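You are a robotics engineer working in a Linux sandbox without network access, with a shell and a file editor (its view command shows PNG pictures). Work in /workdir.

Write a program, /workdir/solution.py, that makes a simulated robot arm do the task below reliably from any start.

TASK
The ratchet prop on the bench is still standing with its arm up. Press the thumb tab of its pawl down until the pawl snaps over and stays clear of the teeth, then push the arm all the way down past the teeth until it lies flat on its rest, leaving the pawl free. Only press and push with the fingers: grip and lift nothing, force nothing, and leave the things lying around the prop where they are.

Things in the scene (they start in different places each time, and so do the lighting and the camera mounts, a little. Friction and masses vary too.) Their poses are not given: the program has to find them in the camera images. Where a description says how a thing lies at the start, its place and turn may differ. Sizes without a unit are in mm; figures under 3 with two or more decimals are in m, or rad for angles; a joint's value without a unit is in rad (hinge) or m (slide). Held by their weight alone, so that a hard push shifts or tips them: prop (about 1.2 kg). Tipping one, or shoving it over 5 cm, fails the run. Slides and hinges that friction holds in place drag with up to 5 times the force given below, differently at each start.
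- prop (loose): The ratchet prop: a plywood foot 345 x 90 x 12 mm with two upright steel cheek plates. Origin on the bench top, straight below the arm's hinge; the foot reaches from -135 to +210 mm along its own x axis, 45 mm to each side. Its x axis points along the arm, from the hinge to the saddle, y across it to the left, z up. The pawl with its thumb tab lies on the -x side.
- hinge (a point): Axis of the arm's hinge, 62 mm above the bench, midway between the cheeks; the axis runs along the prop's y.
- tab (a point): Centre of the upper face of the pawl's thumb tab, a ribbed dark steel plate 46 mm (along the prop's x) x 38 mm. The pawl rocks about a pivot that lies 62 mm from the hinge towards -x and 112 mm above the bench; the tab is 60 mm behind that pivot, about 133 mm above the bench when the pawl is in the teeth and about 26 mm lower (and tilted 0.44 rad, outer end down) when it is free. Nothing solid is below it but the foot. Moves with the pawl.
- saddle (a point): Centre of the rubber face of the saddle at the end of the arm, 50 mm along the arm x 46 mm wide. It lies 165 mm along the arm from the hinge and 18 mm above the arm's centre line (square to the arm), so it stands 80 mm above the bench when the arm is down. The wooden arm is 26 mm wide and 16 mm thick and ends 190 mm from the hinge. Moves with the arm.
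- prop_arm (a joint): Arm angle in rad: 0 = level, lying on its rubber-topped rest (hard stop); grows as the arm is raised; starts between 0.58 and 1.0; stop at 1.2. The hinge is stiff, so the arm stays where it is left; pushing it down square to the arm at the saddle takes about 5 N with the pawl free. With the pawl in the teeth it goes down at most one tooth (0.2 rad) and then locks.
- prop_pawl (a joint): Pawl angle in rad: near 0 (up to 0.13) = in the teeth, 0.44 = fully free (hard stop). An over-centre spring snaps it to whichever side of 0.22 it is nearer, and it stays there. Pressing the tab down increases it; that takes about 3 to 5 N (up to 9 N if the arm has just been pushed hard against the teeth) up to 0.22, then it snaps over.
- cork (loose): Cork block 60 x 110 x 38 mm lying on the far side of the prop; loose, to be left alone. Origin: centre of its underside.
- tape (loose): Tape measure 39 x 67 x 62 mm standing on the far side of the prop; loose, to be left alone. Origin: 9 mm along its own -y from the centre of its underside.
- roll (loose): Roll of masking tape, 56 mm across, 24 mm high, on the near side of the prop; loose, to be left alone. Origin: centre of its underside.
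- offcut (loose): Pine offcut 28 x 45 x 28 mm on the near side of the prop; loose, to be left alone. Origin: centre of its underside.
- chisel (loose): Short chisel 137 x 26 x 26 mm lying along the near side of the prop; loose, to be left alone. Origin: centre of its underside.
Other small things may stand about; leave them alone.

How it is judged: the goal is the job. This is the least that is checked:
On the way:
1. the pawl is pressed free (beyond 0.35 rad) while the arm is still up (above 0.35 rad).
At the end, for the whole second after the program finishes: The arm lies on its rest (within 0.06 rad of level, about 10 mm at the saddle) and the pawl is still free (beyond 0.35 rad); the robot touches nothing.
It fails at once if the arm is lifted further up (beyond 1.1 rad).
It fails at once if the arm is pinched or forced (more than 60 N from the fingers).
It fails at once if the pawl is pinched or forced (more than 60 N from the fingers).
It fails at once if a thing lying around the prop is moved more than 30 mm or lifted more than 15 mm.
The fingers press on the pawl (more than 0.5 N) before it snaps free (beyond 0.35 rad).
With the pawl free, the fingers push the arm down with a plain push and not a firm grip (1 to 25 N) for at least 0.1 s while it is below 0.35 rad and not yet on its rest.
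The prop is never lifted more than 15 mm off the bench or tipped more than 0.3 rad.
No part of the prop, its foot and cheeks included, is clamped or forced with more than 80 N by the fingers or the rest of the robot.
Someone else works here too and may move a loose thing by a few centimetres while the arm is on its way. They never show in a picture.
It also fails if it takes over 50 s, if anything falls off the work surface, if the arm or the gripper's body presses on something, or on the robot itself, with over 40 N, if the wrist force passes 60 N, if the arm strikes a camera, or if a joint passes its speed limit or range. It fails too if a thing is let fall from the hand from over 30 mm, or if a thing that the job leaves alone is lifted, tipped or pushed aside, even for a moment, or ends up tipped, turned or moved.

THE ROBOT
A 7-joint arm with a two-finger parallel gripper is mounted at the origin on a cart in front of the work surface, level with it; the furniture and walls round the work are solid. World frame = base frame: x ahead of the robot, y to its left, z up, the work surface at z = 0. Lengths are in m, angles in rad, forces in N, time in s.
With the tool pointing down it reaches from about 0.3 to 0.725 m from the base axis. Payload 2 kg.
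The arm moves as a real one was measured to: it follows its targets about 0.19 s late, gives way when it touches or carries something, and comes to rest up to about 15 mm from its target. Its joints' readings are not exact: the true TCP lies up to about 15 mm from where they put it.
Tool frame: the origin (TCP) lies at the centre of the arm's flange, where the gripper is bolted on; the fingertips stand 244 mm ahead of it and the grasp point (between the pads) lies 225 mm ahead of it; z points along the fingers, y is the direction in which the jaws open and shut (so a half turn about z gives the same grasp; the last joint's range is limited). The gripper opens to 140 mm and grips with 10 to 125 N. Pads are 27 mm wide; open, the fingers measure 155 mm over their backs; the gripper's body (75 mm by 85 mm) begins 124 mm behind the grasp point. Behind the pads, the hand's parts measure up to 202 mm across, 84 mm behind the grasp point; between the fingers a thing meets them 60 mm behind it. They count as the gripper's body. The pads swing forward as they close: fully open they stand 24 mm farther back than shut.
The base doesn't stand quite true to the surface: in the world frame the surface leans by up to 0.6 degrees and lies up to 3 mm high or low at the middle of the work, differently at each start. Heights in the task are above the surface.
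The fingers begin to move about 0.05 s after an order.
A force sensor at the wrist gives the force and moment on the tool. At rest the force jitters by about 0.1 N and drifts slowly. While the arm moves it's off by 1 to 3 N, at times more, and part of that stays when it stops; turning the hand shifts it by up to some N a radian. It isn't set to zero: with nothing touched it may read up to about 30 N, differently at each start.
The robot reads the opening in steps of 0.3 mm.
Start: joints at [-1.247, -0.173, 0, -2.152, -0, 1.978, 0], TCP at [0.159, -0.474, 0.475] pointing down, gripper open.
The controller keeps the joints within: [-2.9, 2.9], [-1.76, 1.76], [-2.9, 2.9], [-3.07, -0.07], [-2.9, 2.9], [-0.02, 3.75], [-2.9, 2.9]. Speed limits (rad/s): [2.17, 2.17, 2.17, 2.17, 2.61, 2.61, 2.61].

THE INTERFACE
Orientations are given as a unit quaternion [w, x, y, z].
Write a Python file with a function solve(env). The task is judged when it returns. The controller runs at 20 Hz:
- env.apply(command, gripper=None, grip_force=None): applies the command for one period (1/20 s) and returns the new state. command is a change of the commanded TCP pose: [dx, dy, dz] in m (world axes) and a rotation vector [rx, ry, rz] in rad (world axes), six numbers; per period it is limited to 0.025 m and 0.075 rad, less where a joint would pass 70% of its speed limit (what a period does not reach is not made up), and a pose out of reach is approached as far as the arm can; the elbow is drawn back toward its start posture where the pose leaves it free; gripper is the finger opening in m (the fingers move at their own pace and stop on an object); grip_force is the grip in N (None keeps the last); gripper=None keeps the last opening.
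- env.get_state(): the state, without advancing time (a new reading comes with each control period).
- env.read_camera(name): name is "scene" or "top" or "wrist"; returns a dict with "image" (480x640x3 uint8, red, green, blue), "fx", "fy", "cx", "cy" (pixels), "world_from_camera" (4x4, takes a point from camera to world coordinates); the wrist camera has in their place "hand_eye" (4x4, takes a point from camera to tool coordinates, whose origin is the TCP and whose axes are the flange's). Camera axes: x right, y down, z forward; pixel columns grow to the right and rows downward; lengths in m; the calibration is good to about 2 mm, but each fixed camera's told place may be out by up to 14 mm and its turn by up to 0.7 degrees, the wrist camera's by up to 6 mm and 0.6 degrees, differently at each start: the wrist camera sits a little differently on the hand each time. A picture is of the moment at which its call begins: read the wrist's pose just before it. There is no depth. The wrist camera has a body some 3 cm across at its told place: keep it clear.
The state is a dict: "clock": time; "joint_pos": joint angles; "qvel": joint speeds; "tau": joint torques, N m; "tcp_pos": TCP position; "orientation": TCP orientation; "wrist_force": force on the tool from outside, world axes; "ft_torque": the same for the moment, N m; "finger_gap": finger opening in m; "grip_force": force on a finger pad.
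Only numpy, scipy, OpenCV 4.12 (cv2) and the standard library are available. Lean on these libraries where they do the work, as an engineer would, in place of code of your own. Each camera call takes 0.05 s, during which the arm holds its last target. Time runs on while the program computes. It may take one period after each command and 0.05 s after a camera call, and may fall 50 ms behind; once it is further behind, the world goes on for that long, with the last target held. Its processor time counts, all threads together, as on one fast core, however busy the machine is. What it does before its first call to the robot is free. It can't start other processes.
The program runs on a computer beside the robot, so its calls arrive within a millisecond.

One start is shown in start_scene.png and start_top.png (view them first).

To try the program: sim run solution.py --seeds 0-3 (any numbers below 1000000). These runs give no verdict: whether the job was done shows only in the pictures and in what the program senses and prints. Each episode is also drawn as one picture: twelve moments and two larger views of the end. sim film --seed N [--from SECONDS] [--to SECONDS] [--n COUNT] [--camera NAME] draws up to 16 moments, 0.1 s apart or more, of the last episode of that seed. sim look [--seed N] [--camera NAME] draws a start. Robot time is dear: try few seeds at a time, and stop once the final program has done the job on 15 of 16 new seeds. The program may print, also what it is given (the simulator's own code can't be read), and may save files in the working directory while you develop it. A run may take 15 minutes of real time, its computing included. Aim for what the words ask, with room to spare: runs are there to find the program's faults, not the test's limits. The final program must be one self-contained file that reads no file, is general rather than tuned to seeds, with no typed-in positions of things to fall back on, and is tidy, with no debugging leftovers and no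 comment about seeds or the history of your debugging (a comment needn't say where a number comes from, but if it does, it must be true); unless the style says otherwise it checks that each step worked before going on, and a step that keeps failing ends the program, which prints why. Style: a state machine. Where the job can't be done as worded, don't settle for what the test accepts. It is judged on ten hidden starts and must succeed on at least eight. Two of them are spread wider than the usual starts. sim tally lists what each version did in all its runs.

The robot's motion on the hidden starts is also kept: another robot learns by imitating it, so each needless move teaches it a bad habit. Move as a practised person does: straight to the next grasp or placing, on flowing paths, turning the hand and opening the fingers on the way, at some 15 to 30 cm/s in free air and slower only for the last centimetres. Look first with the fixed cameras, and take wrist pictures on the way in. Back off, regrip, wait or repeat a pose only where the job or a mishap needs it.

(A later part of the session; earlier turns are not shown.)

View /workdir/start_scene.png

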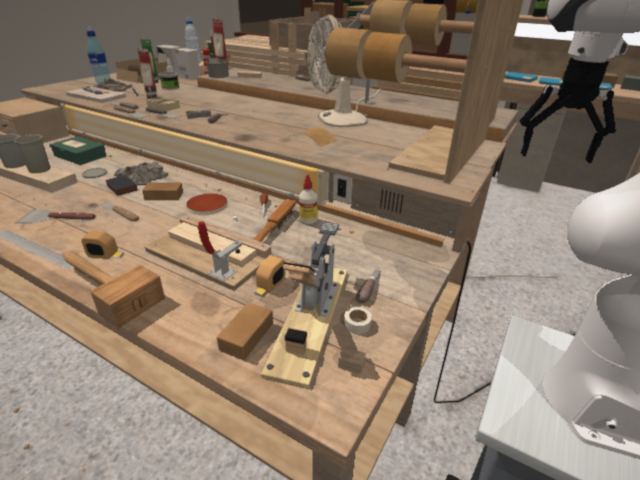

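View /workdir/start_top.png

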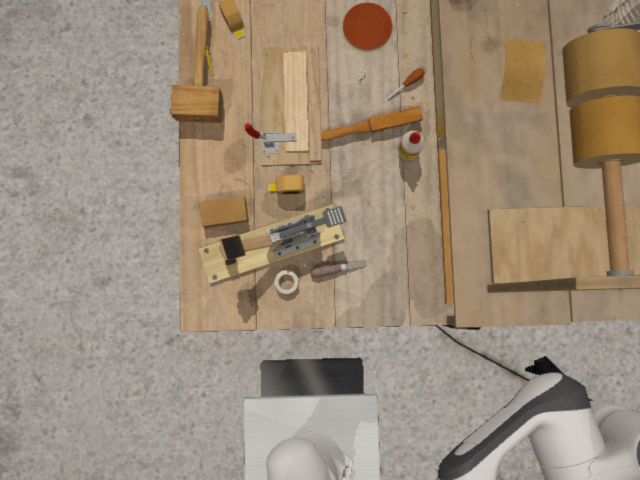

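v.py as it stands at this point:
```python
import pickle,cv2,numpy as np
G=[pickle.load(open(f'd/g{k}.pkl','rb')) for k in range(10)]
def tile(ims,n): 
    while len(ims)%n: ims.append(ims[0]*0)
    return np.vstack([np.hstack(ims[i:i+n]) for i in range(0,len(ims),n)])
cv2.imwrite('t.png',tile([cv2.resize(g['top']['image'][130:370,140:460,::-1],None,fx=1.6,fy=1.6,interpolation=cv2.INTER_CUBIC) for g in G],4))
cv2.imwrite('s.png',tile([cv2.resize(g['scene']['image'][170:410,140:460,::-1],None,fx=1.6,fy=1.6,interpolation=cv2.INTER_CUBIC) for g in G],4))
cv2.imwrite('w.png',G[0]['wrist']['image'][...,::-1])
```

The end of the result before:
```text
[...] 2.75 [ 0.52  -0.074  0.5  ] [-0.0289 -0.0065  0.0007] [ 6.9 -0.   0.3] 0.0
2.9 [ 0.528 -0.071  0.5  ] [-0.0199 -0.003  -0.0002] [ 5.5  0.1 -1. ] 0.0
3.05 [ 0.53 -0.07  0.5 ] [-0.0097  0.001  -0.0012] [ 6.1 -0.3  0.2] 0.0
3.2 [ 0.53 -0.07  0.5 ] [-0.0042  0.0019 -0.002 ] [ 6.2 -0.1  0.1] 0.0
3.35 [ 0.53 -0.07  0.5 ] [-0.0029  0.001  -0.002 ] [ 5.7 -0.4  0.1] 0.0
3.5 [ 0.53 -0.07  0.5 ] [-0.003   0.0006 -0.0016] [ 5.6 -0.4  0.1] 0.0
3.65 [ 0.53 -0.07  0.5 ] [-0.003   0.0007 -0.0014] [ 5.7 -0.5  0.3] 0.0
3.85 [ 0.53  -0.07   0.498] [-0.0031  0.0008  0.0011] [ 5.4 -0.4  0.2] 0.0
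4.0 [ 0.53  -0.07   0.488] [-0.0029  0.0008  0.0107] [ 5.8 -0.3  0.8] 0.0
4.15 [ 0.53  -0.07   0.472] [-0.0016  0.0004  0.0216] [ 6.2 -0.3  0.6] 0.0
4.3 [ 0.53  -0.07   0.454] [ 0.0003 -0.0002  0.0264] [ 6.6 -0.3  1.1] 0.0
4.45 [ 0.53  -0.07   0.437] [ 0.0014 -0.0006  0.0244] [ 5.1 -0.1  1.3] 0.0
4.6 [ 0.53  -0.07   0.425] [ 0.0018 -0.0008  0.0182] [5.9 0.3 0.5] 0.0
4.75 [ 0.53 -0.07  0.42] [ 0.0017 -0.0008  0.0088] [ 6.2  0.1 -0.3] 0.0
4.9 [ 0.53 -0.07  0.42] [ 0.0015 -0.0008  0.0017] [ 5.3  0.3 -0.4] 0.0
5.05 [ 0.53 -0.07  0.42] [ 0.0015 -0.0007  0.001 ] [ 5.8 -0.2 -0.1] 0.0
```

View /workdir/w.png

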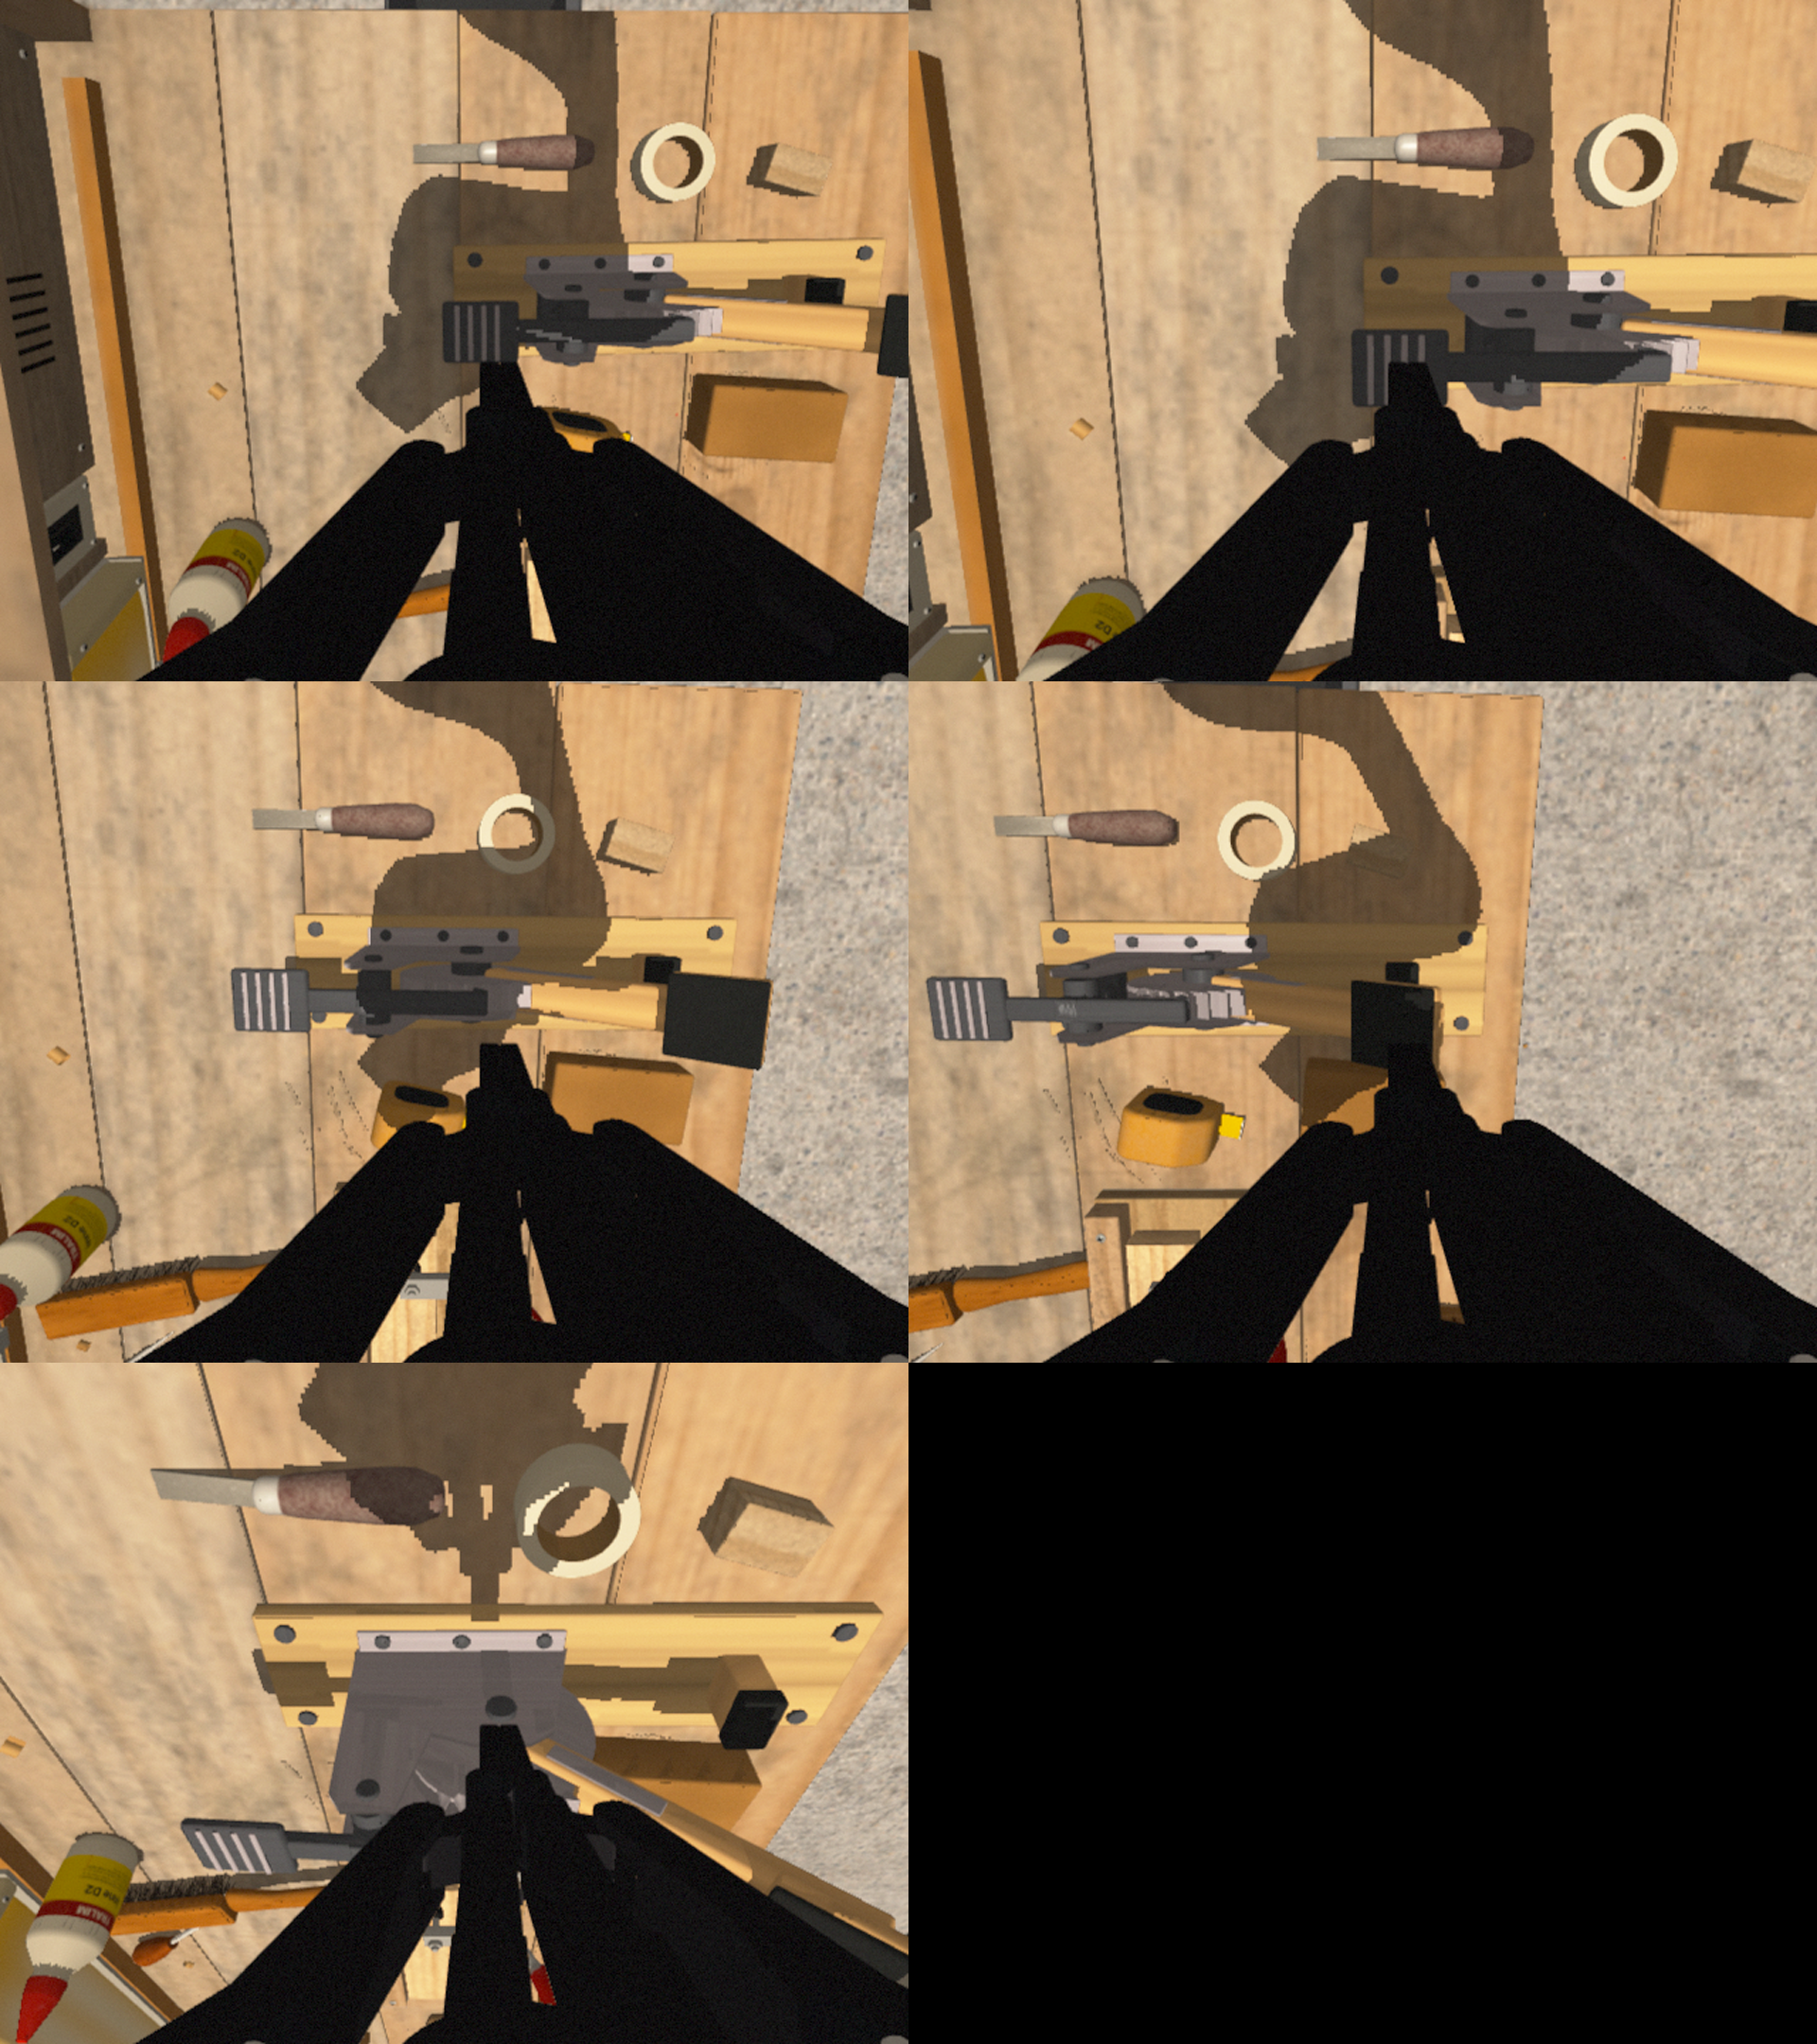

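```bash
cd /workdir; cat > ba.py <<'E'
import pickle,cv2,numpy as np
from scipy.spatial.transform import Rotation as R
from scipy.optimize import least_squares
l,p=pickle.load(open('d/ex.pkl','rb'))
k=1817/1920*1.5
off={0:(0,0),1:(908.5,0),2:(0,681.3),3:(908.5,681.3),4:(0,1362.7)}
obs={0:dict(A=(475,260),F1=(544,264),F2=(600,263),F3=(658,262),B=(864,253),T1=(443,302),T2=(518,301),T4=(444,362),C1=(454,247),C2=(885,239)),
1:dict(A=(1389,275),F1=(1472,281),F2=(1538,280),F3=(1607,279),T1=(1352,330),T2=(1446,329),T3=(1447,406),T4=(1353,406)),
2:dict(A=(315,929),F1=(385,936),F2=(443,936),F3=(503,937),B=(714,933),T1=(231,968),T2=(307,969),T3=(309,1032),T4=(234,1031),S1=(668,972),S2=(769,980),S3=(760,1069),S4=(663,1053),R1=(644,957),R2=(678,958),C1=(295,915),C2=(736,920)),
3:dict(A=(1061,936),F1=(1132,942),F2=(1190,942),F3=(1251,943),B=(1465,938),C=(1461,1023),T1=(927,977),T2=(1005,978),T3=(1012,1041),T4=(934,1039),S1=(1351,981),S2=(1434,988),S4=(1352,1060),R1=(1386,964),R2=(1418,964),C1=(1041,923),C2=(1487,925),C3=(1481,1036)),
4:dict(A=(284,1634),F1=(382,1642),F2=(461,1641),F3=(544,1641),B=(845,1632),C=(797,1716),D=(308,1717),C1=(253,1617),C2=(883,1612),C3=(815,1726),C4=(287,1725),T1=(181,1826),T2=(283,1828),R1=(736,1700),R2=(787,1700))}
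def cam(i):
    s,c=p[i];q=s['orientation'];T=np.eye(4);T[:3,:3]=R.from_quat([*q[1:],q[0]]).as_matrix();T[:3,3]=s['tcp_pos'];return T@c['hand_eye'],c
names=sorted({n for o in obs.values() for n in o})
fix=dict(C1=(-.135,.045,.012),C2=(.21,.045,.012),C3=(.21,-.045,.012),C4=(-.135,-.045,.012))
free=[n for n in names if n not in fix]
def res(x):
    P=dict(fix);P.update({n:x[30+3*j:33+3*j] for j,n in enumerate(free)});r=[]
    for i,o in obs.items():
        T,c=cam(i);d=x[6*i:6*i+6]
        for n,u in o.items():
            w=(R.from_rotvec([d[3],d[4],0])*R.from_euler('z',d[5])).apply(P[n])+d[:3]
            q=T[:3,:3].T@(w-T[:3,3]);uu=(np.array(u)-off[i]+.5)/k-.5
            r+=[c['fx']*q[0]/q[2]+c['cx']-uu[0],c['fy']*q[1]/q[2]+c['cy']-uu[1]]
        r+=list((d[3:5]-x[3:5])*200)
    r+=[P['D'][2]-P['A'][2],(P['D'][2]-P['A'][2])*1000]
    return np.array(r)
x0=np.r_[np.tile([.53,.05,0,0,0,1.57],5),np.tile([0,0,.03],len(free))]
s=least_squares(res,x0);print(np.std(s.fun));print(np.round(s.x[:30].reshape(5,6),4))
for j,n in enumerate(free):print(n,np.round(s.x[30+3*j:33+3*j]*1000,1))
cv2.imwrite('w.png',np.vstack([cv2.resize(p[2][1]['image'][150:310,140:580,::-1],None,fx=4,fy=4,interpolation=cv2.INTER_CUBIC),cv2.resize(p[1][1]['image'][160:320,200:640,::-1],None,fx=4,fy=4,interpolation=cv2.INTER_CUBIC)]))
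print(p[2][1]['image'][400,330],p[2][1]['image'][235,500],p[2][1]['image'][270,350])
E
python3 ba.py
```

View /workdir/w.png

```text
2.8857139873986806
[[ 5.4190e-01  5.5500e-02 -1.9400e-02  7.7600e-02 -2.2060e-01  1.5798e+00]
 [ 3.8520e-01 -2.1340e-01  7.3980e-01  8.5500e-02 -2.3460e-01 -1.5257e+00]
 [ 5.4170e-01  5.0800e-02 -4.9000e-03  8.5900e-02 -2.2660e-01  1.5720e+00]
 [ 5.4090e-01  5.3500e-02  6.1000e-03  6.8900e-02 -2.2960e-01  1.5716e+00]
 [ 5.3700e-01  6.3900e-02  1.0000e-03  7.0000e-02 -1.9790e-01  1.6229e+00]]
A [-114.8   34.6   23.5]
B [194.3  32.8  18.2]
C [192.7 -32.4   6.6]
D [-111.7  -24.3   23.5]
F1 [-59.8  29.1  21.5]
F2 [-15.4  29.   21.9]
F3 [30.5 28.8 25.5]
R1 [133.9  10.4  50.4]
R2 [158.1  10.8  51.5]
S1 [119.7  -6.6 168.7]
S2 [160.3 -10.9 193.1]
S3 [ 2611.5  -623.8 -5677.4]
S4 [120.1 -48.5 161. ]
T1 [-136.9   -3.9  131. ]
T2 [-84.2  -3.3 135.6]
T3 [-78.3 -46.  137.8]
T4 [-142.   -45.9  113. ]
[11 11  8] [40 40 37] [10  8  7]
```

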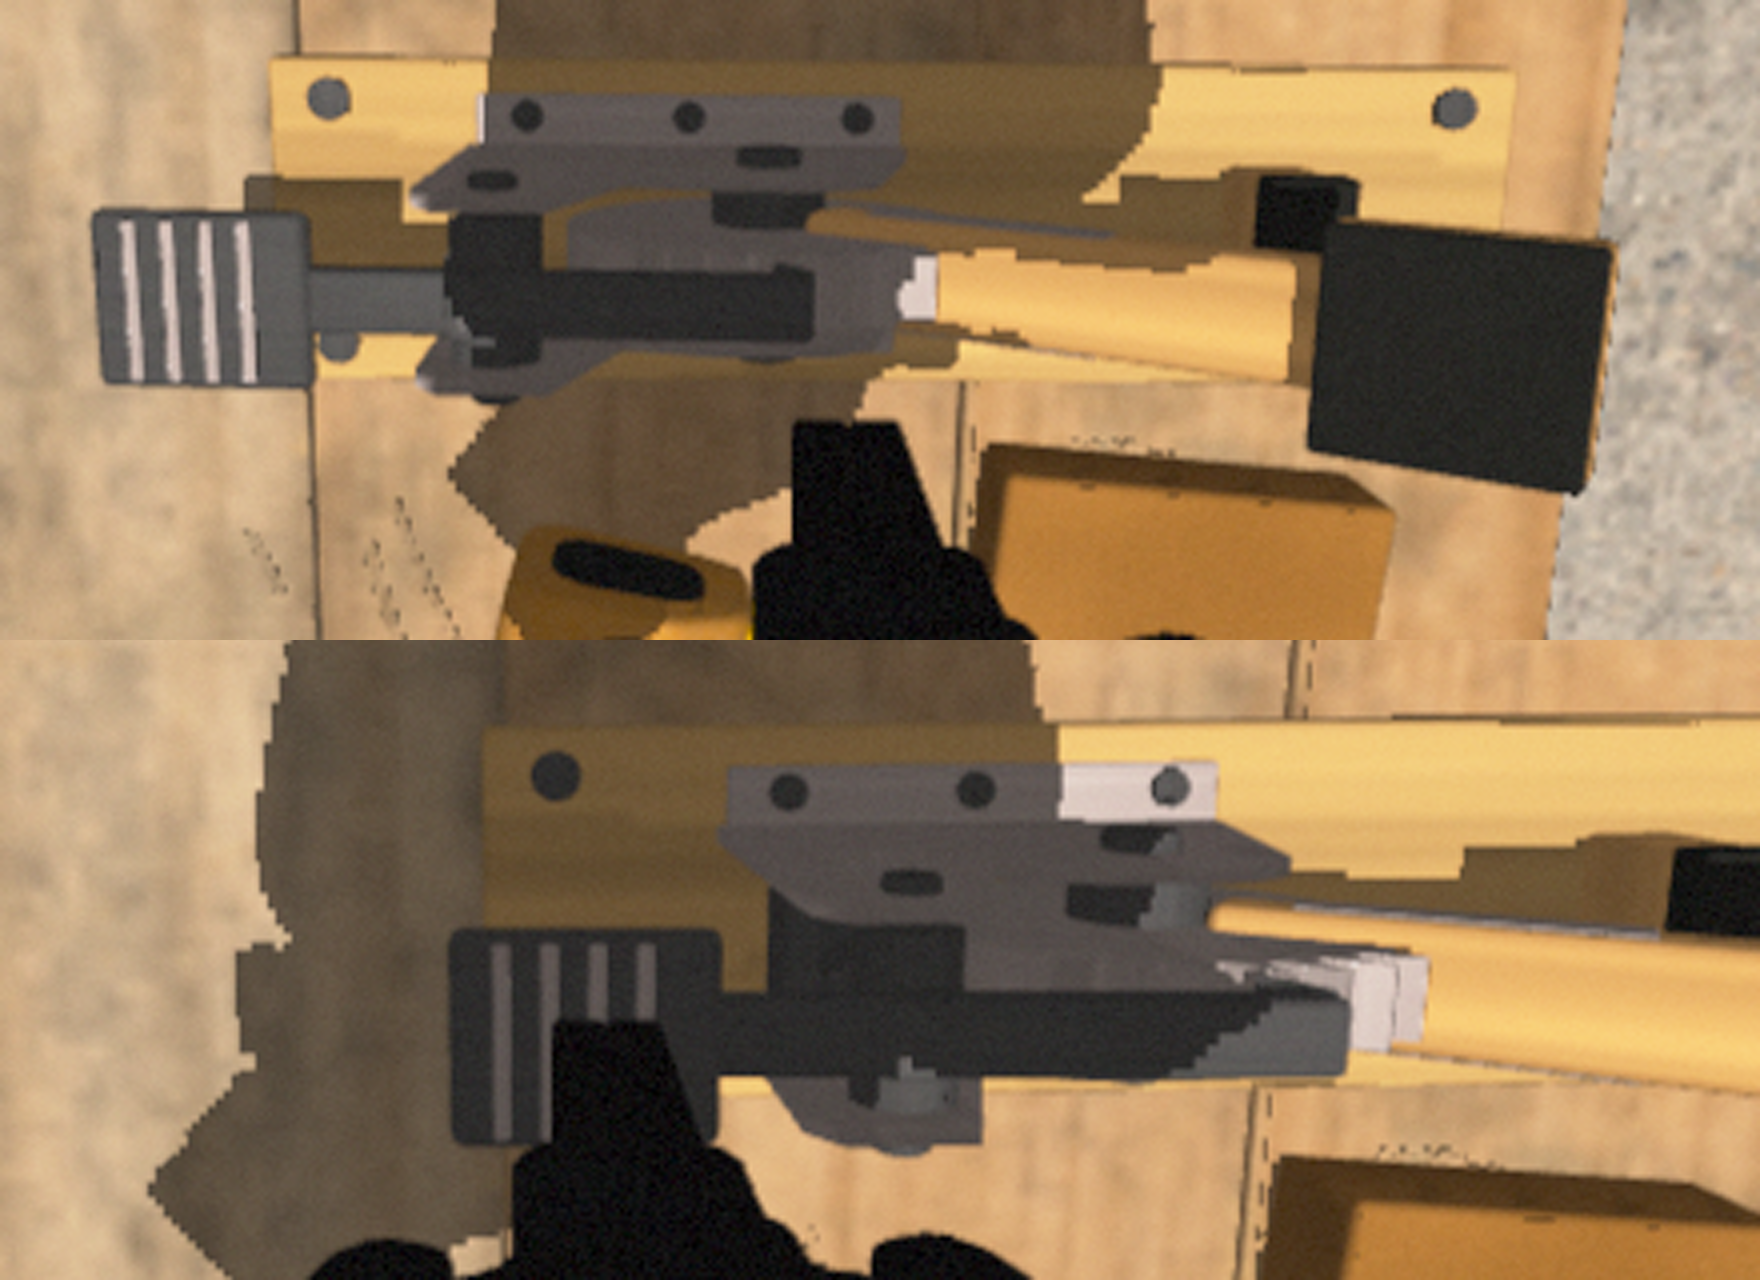

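```bash
cd /workdir; python3 - <<'E'
s=open('ba.py').read()
s=s.replace("np.tile([0,0,.03],len(free))]","np.concatenate([ini[n] for n in free])]")
s=s.replace("def res(x):","""ini=dict(A=(-.12,.032,.013),B=(.195,.032,.013),C=(.195,-.032,.013),D=(-.12,-.032,.013),F1=(-.06,.03,.016),F2=(-.015,.03,.016),F3=(.03,.03,.016),R1=(.13,.015,.054),R2=(.16,.015,.054),S1=(.1,.023,.16),S2=(.15,.023,.19),S3=(.15,-.023,.19),S4=(.1,-.023,.16),T1=(-.145,.019,.133),T2=(-.1,.019,.133),T3=(-.1,-.019,.133),T4=(-.145,-.019,.133))
def res(x):""")
s=s.replace("r+=list((d[3:5]-x[3:5])*200)","r+=list((d[3:5])*60)+list((d[:3]-x[:3])*100)")
s=s.replace("    return np.array(r)","    r+=list((np.array(P['S3'])-np.array(P['S2'])*[1,-1,1])*300)\n    return np.array(r)")
s=s.replace("least_squares(res,x0)","least_squares(res,x0,loss='soft_l1',x_scale=.01)")
open('ba.py','w').write(s)
E
python3 ba.py
```

```text
0.4169160767719603
[[ 5.3760e-01  5.3600e-02 -6.6000e-03 -5.6000e-03 -8.2000e-03  1.5721e+00]
 [ 5.3610e-01  5.6300e-02 -5.7000e-03  3.0000e-04 -9.7000e-03  1.5789e+00]
 [ 5.3950e-01  5.4600e-02 -2.4000e-03 -2.1000e-03 -1.8200e-02  1.5729e+00]
 [ 5.4010e-01  5.6600e-02  2.0000e-04 -5.0000e-04 -1.8600e-02  1.5716e+00]
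 [ 5.3330e-01  6.8400e-02  2.0000e-03  8.4000e-03 -1.0500e-02  1.5886e+00]]
A [-119.1   35.    14.9]
B [192.7  34.6  14.6]
C [192.5 -33.2  15.8]
D [-119.1  -33.9   14.9]
F1 [-64.4  30.7  17.3]
F2 [-20.   30.8  16.8]
F3 [26.6 30.4 16.5]
R1 [127.   19.2  51.5]
R2 [152.3  19.5  52.3]
S1 [104.6  25.8 163.1]
S2 [146.3  26.2 188.2]
S3 [147.7 -20.6 188. ]
S4 [105.2 -18.8 164.5]
T1 [-143.    21.5  130.2]
T2 [-97.8  21.4 131.1]
T3 [-97.4 -16.4 133.4]
T4 [-143.2  -15.8  132.4]
[11 11  8] [40 40 37] [10  8  7]
```

```bash
cd /workdir; cat > solution.py <<'E'
"""Free the pawl of the ratchet prop, then push its arm down onto the rest.

The top camera finds the prop; the wrist camera follows it on the way in and
reads the arm and pawl angles. All pressing is done with the shut fingertips.
"""
from itertools import combinations

import cv2
import numpy as np
from scipy.optimize import least_squares
from scipy.spatial.transform import Rotation

cv2.setNumThreads(1)

# The prop, in its own frame (m). A prop pose is [x, y, z, heading] in the world.
HINGE = np.array([0.0, 0.0, 0.062])
PIVOT = np.array([-0.062, 0.0, 0.112])
TAB = np.array([-0.060, 0.0, 0.021])        # from the pivot
TAB_SIZE = (0.046, 0.038)
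SADDLE = np.array([0.165, 0.0, 0.018])      # from the hinge
SADDLE_SIZE = (0.050, 0.046)
SCREWS = np.array([[-0.120, 0.033, 0.014], [-0.065, 0.029, 0.017], [-0.020, 0.029, 0.017],
                   [0.026, 0.029, 0.017], [0.193, 0.033, 0.014]])   # the row on the +y side
SCREW_RADIUS = 0.0044
PAWL_FREE = 0.44

# The robot.
PERIOD = 0.05
LAG = 0.19
TIP = np.array([0.0, 0.0, 0.244])           # shut fingertips in the tool frame
TIP_HALF = (0.0135, 0.007)                  # their half size along tool x and y
UP = np.array([0.0, 0.0, 1.0])


# ---------------------------------------------------------------- geometry

def swing(points, axis, angle):
    """Points of a part that has been turned about the prop's y axis, +x end up."""
    x, y, z = np.moveaxis(np.asarray(points, float), -1, 0)
    c, s = np.cos(angle), np.sin(angle)
    return axis + np.stack(np.broadcast_arrays(c * x - s * z, y, s * x + c * z), -1)


def to_world(pose, points):
    """Prop-frame points in the world; poses and points broadcast against each other."""
    px, py, pz, heading = np.moveaxis(pose, -1, 0)
    x, y, z = np.moveaxis(np.asarray(points), -1, 0)
    c, s = np.cos(heading), np.sin(heading)
    return np.stack([px + c * x - s * y, py + s * x + c * y, pz + z], -1)


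def to_prop(pose, point):
    return Rotation.from_euler("z", -pose[3]).apply(point - pose[:3])


def near_side(pose):
    """+1 if the prop's +y side faces the robot, else -1."""
    return 1.0 if to_prop(pose, np.zeros(3))[1] > 0 else -1.0


def outline(centre, size, count=9):
    """Points along the rim of a level rectangle, and points just outside them."""
    t = np.linspace(-0.8, 0.8, count)
    rim, normal = [], []
    for nx, ny in ((1, 0), (-1, 0), (0, 1), (0, -1)):
        rim.append(np.c_[(nx + ny * t) * size[0] / 2, (ny + nx * t) * size[1] / 2, 0 * t])
        normal.append(np.tile([nx, ny, 0.0], (count, 1)))
    rim = np.vstack(rim) + centre
    return rim, rim + 0.001 * np.vstack(normal)


def bezier(points, u):
    points = np.asarray(points)
    while len(points) > 1:
        points = (1 - u) * points[:-1] + u * points[1:]
    return points[0]


def limited(vector, length):
    return vector * min(1.0, length / max(np.linalg.norm(vector), 1e-9))


# ------------------------------------------------------------------ vision

class Picture:
    def __init__(self, shot, world_from_camera):
        self.rgb = shot["image"]
        self.K = np.array([[shot["fx"], 0, shot["cx"]], [0, shot["fy"], shot["cy"]], [0, 0, 1]])
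        self.P = self.K @ np.linalg.inv(world_from_camera)[:3]

    def project(self, points):
        q = points @ self.P[:, :3].T + self.P[:, 3]
        return q[..., :2] / q[..., 2:]


def sample(image, pixels):
    """Bilinear samples of an image at an (n, m, 2) array of pixels; 0 outside it."""
    return cv2.remap(image, pixels.astype(np.float32), None, cv2.INTER_LINEAR)


def edge_field(image, sigma, floor):
    """Gradient directions, of length near 1 on a clear edge and near 0 elsewhere."""
    smooth = cv2.GaussianBlur(image, (0, 0), sigma)
    gx, gy = (cv2.Sobel(smooth, cv2.CV_32F, dx, 1 - dx, scale=1 / 8) for dx in (1, 0))
    length = cv2.sqrt(gx * gx + gy * gy + floor ** 2)
    return cv2.merge([gx / length, gy / length])


def edge_score(edges, rim, outside):
    """How well each outline (a row of pixels) borders a dark shape, from -1 to 1."""
    along = outside - rim
    along /= np.linalg.norm(along, axis=-1, keepdims=True)
    return (sample(edges, rim) * along).sum(-1).mean(-1)


def pose_grid(xs, ys, headings):
    return np.stack(np.meshgrid(xs, ys, [0.0], headings), -1).reshape(-1, 4).astype(np.float32)


def locate_from_top(picture):
    """Search the robot's reach for grey steel and a black saddle on a wooden foot.

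    Returns the prop's pose, the arm angle and a score from 0 to 2.
    """
    red, _, blue = cv2.split(picture.rgb.astype(np.float32))
    grey = np.clip(1.3 - 7 * (red - blue) / (red + blue + 20), 0, 1)
    black = np.clip(1.5 - 2.5 * red / np.median(red), 0, 1)
    steel = [[x, 0, 0.13] for x in (-0.135, -0.11, -0.08, -0.05, -0.02, 0.01)]
    wood = [[x, y, 0.012] for x in (-0.1, 0.06, 0.17) for y in (-0.05, 0.05)] + [[-0.18, 0, 0.1], [0.2, 0, 0.012]]
    angles = np.linspace(0.5, 1.1, 7)
    saddles = swing(SADDLE, HINGE, angles)

    def rate(poses, blur):
        def seen(cue, points):
            pixels = picture.project(to_world(poses[:, None], np.float32(points)))
            return sample(cv2.GaussianBlur(cue, (0, 0), blur), pixels)
        saddle = seen(black, saddles)
        return seen(grey, steel).mean(1) - seen(grey, wood).mean(1) + saddle.max(1), saddle.argmax(1)

    coarse = pose_grid(np.arange(0.3, 0.75, 0.02), np.arange(-0.35, 0.4, 0.02), np.arange(-np.pi, np.pi, 0.18))
    start = coarse[rate(coarse, 4.0)[0].argmax()]
    steps = np.linspace(-1, 1, 13)
    fine = start + pose_grid(0.024 * steps, 0.024 * steps, 0.18 * steps)
    scores, arm = rate(fine, 4.0)
    best = scores.argmax()
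    return fine[best].astype(float), angles[arm[best]], scores[best]


class WristPicture(Picture):
    def __init__(self, shot, world_from_camera):
        super().__init__(shot, world_from_camera)
        # Bright on wood, dark on steel and rubber; logarithms keep the contrast in shadow.
        red, _, blue = cv2.split(self.rgb)
        log = np.log(np.arange(256, dtype=np.float32) + 10)
        self.wood = 2 * cv2.LUT(red, log) - cv2.LUT(blue, log)
        self.edges = edge_field(self.wood, 1.0, 0.04)

    def screw_heads(self, pose, screws):
        """Round dark spots near the expected screws: their prop-frame (x, y) and strength."""
        cell = 0.001
        low, high = screws.min(0)[:2] - 0.1, screws.max(0)[:2] + 0.1
        size = np.round((high - low) / cell).astype(int)
        corners = np.float32([[0, 0], [size[0], 0], size, [0, size[1]]])
        plane = np.c_[low + corners * cell, np.full(4, screws[:, 2].mean())]
        warp = cv2.getPerspectiveTransform(np.float32(self.project(to_world(pose, plane))), corners)
        flat = cv2.warpPerspective(self.wood, warp, tuple(size), borderMode=cv2.BORDER_REPLICATE)
        gx, gy = cv2.split(edge_field(flat, 0.8, 0.04))
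        y, x = np.mgrid[-7:8, -7:8].astype(np.float32)
        radius = np.hypot(x, y) + 1e-6
        ring = np.exp(-0.5 * ((radius - SCREW_RADIUS / cell) / 0.8) ** 2)
        ring /= ring.sum() * radius
        roundness = cv2.filter2D(gx, -1, ring * x) + cv2.filter2D(gy, -1, ring * y)
        rows, cols = np.nonzero((roundness == cv2.dilate(roundness, np.ones((9, 9)))) & (roundness > 0.45))
        best = np.argsort(-roundness[rows, cols])[:20]
        spots = []
        for row, col in zip(rows[best], cols[best]):
            patch = cv2.getRectSubPix(roundness, (5, 5), (float(col), float(row)))
            m = cv2.moments(np.maximum(patch - 0.75 * patch[2, 2], 0))
            spots.append([col - 2 + m["m10"] / m["m00"], row - 2 + m["m01"] / m["m00"]])
        return low + np.reshape(spots, (-1, 2)) * cell, roundness[rows[best], cols[best]]

    def locate(self, guess):
        """The prop's pose from the row of screws on its near side, or None."""
        screws = SCREWS * [1, near_side(guess), 1]
        spots, strength = self.screw_heads(guess, screws)
        if len(spots) < 4:
            return None
        # Each pair of spots, taken for a pair of screws, says where the other screws should be.
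        seen, model = spots @ [1, 1j], screws[:, :2] @ [1, 1j]
        trials = []
        for a, b in combinations(model, 2):
            turn = (seen[None] - seen[:, None]) / (b - a)
            i, j = np.nonzero((abs(abs(turn) - 1) < 0.08) & (abs(np.angle(turn)) < 0.5))
            trials.append(seen[i, None] + turn[i, j, None] * (model - a))
        miss = abs(np.vstack(trials)[..., None] - seen)
        if len(miss) == 0:
            return None
        nearest, found = miss.argmin(2), miss.min(2) < 0.003
        best = (found * (strength[nearest] - 50 * miss.min(2))).sum(1).argmax()
        if found[best].sum() < 4:
            return None
        matched = spots[nearest[best, found[best]]]
        pixels = self.project(to_world(guess, np.c_[matched, np.full(len(matched), screws[:, 2].mean())]))
        fit = least_squares(lambda pose: (self.project(to_world(pose, screws[found[best]])) - pixels).ravel(),
                            guess, method="lm")
        return fit.x if np.abs(fit.fun).max() < 2.5 else None

    def part_angle(self, pose, axis, centre, size, angles):
        """The angle at which a plate's outline fits the picture best, and how well it fits."""
        rim, outside = (self.project(to_world(pose, swing(points, axis, angles[:, None])))
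                        for points in outline(centre, size))
        shifts = np.mgrid[-3:4, -3:4].reshape(2, -1).T
        rim, outside = ((p[:, None] + shifts[:, None]).reshape(-1, *p.shape[1:]) for p in (rim, outside))
        scores = edge_score(self.edges, rim, outside).reshape(len(angles), -1).max(1)
        return angles[scores.argmax()], scores.max()

    def arm_angle(self, pose):
        return self.part_angle(pose, HINGE, SADDLE, SADDLE_SIZE, np.arange(-0.06, 1.2, 0.015))

    def pawl_angle(self, pose):
        return self.part_angle(pose, PIVOT, TAB, TAB_SIZE, np.arange(-0.04, 0.52, 0.02))
E
cat > tt.py <<'E'
import pickle,cv2,numpy as np,time,glob
from solution import *
ims=[]
for k in range(10):
    g=pickle.load(open(f'd/g{k}.pkl','rb'));c=g['top'];P=Picture(c,c['world_from_camera'])
    t=time.process_time();pose,a,sc=locate_from_top(P);print(k,np.round(pose,3),round(a,2),round(sc,2),round(time.process_time()-t,3))
    im=cv2.resize(c['image'][...,::-1],None,fx=2,fy=2,interpolation=cv2.INTER_CUBIC)
    for pts in (SCREWS,swing(outline(TAB,TAB_SIZE)[0],PIVOT,.05),swing(outline(SADDLE,SADDLE_SIZE)[0],HINGE,a)):
        for u in P.project(to_world(pose,pts)): cv2.circle(im,tuple(np.round(u*2+.5).astype(int)),1,(0,255,0),-1)
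    ims.append(im[320:640,320:820])
ims+=[ims[0]*0]*2
cv2.imwrite('t.png',np.vstack([np.hstack(ims[i:i+4]) for i in (0,4,8)]))
l,p=pickle.load(open('d/ex.pkl','rb'))
for s,c in p:
    q=s['orientation'];T=np.eye(4);T[:3,:3]=Rotation.from_quat([*q[1:],q[0]]).as_matrix();T[:3,3]=s['tcp_pos']
    t=time.process_time();W=WristPicture(c,T@c['hand_eye']);g=np.array([.51,.09,0,1.45]);pose=W.locate(g)
    print(pose,W.arm_angle(pose),W.pawl_angle(pose),time.process_time()-t, np.round(W.screw_heads(g,SCREWS)[1],2))
E
OMP_NUM_THREADS=1 python3 tt.py
```

View /workdir/t.png

```text
0 [0.5   0.066 0.    1.088] 0.9 1.72 0.065
1 [ 0.508 -0.026  0.     1.838] 0.8 1.65 0.079
2 [ 0.5   -0.018  0.     1.328] 0.9 1.69 0.05
3 [0.524 0.058 0.    1.598] 0.7 1.7 0.049
4 [0.544 0.066 0.    1.778] 0.8 1.61 0.048
5 [ 0.516 -0.062  0.     1.898] 0.8 1.55 0.049
6 [ 0.52  -0.006  0.     1.358] 1.0 0.96 0.05
7 [0.508 0.082 0.    1.028] 0.8 1.69 0.048
8 [0.52  0.014 0.    1.658] 0.9 1.6 0.048
9 [0.5   0.074 0.    1.598] 0.9 1.63 0.051
[ 0.53596125  0.05493949 -0.01113389  1.5717774 ] (np.float64(0.645), np.float64(0.3061533584049722)) (np.float64(-0.02), np.float64(0.6781854049499809)) 0.03296838199999996 [0.97 0.97 0.97 0.96 0.89 0.75 0.74 0.73 0.72 0.7  0.68 0.67 0.67 0.67
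 0.66 0.65 0.65 0.65 0.64 0.63]
[ 0.53440296  0.05749022 -0.00869067  1.57909654] (np.float64(1.17), np.float64(0.006733670091875669)) (np.float64(-0.04), np.float64(0.6934282096894229)) 0.027804304000000113 [0.97 0.96 0.96 0.96 0.78 0.76 0.74 0.73 0.7  0.68 0.68 0.67 0.66 0.64
 0.64 0.64 0.64 0.63 0.63 0.62]
[ 0.53716486  0.05487265 -0.00472787  1.5712298 ] (np.float64(0.5700000000000001), np.float64(0.9427841301645312)) (np.float64(-0.02), np.float64(0.9136010497038709)) 0.02469500400000002 [0.97 0.97 0.96 0.94 0.92 0.76 0.74 0.73 0.72 0.71 0.7  0.69 0.67 0.66
 0.66 0.65 0.65 0.64 0.64 0.63]
[ 5.37629329e-01  5.62901767e-02 -1.16888617e-03  1.57171359e+00] (np.float64(0.585), np.float64(0.9058787648166233)) (np.float64(0.019999999999999997), np.float64(0.9271239429640468)) 0.024410890999999824 [0.97 0.96 0.96 0.95 0.94 0.94 0.76 0.76 0.72 0.71 0.7  0.67 0.67 0.67
 0.67 0.65 0.65 0.65 0.64 0.64]
[ 5.32532611e-01  6.85121142e-02 -4.65315765e-04  1.58536959e+00] (np.float64(0.6299999999999999), np.float64(0.36201580140182815)) (np.float64(0.060000000000000005), np.float64(0.39943520673320493)) 0.02582332300000001 [0.94 0.92 0.9  0.78 0.75 0.72 0.69 0.69 0.68 0.67 0.67 0.66 0.65 0.65
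 0.65 0.65 0.64 0.64 0.64 0.63]
```

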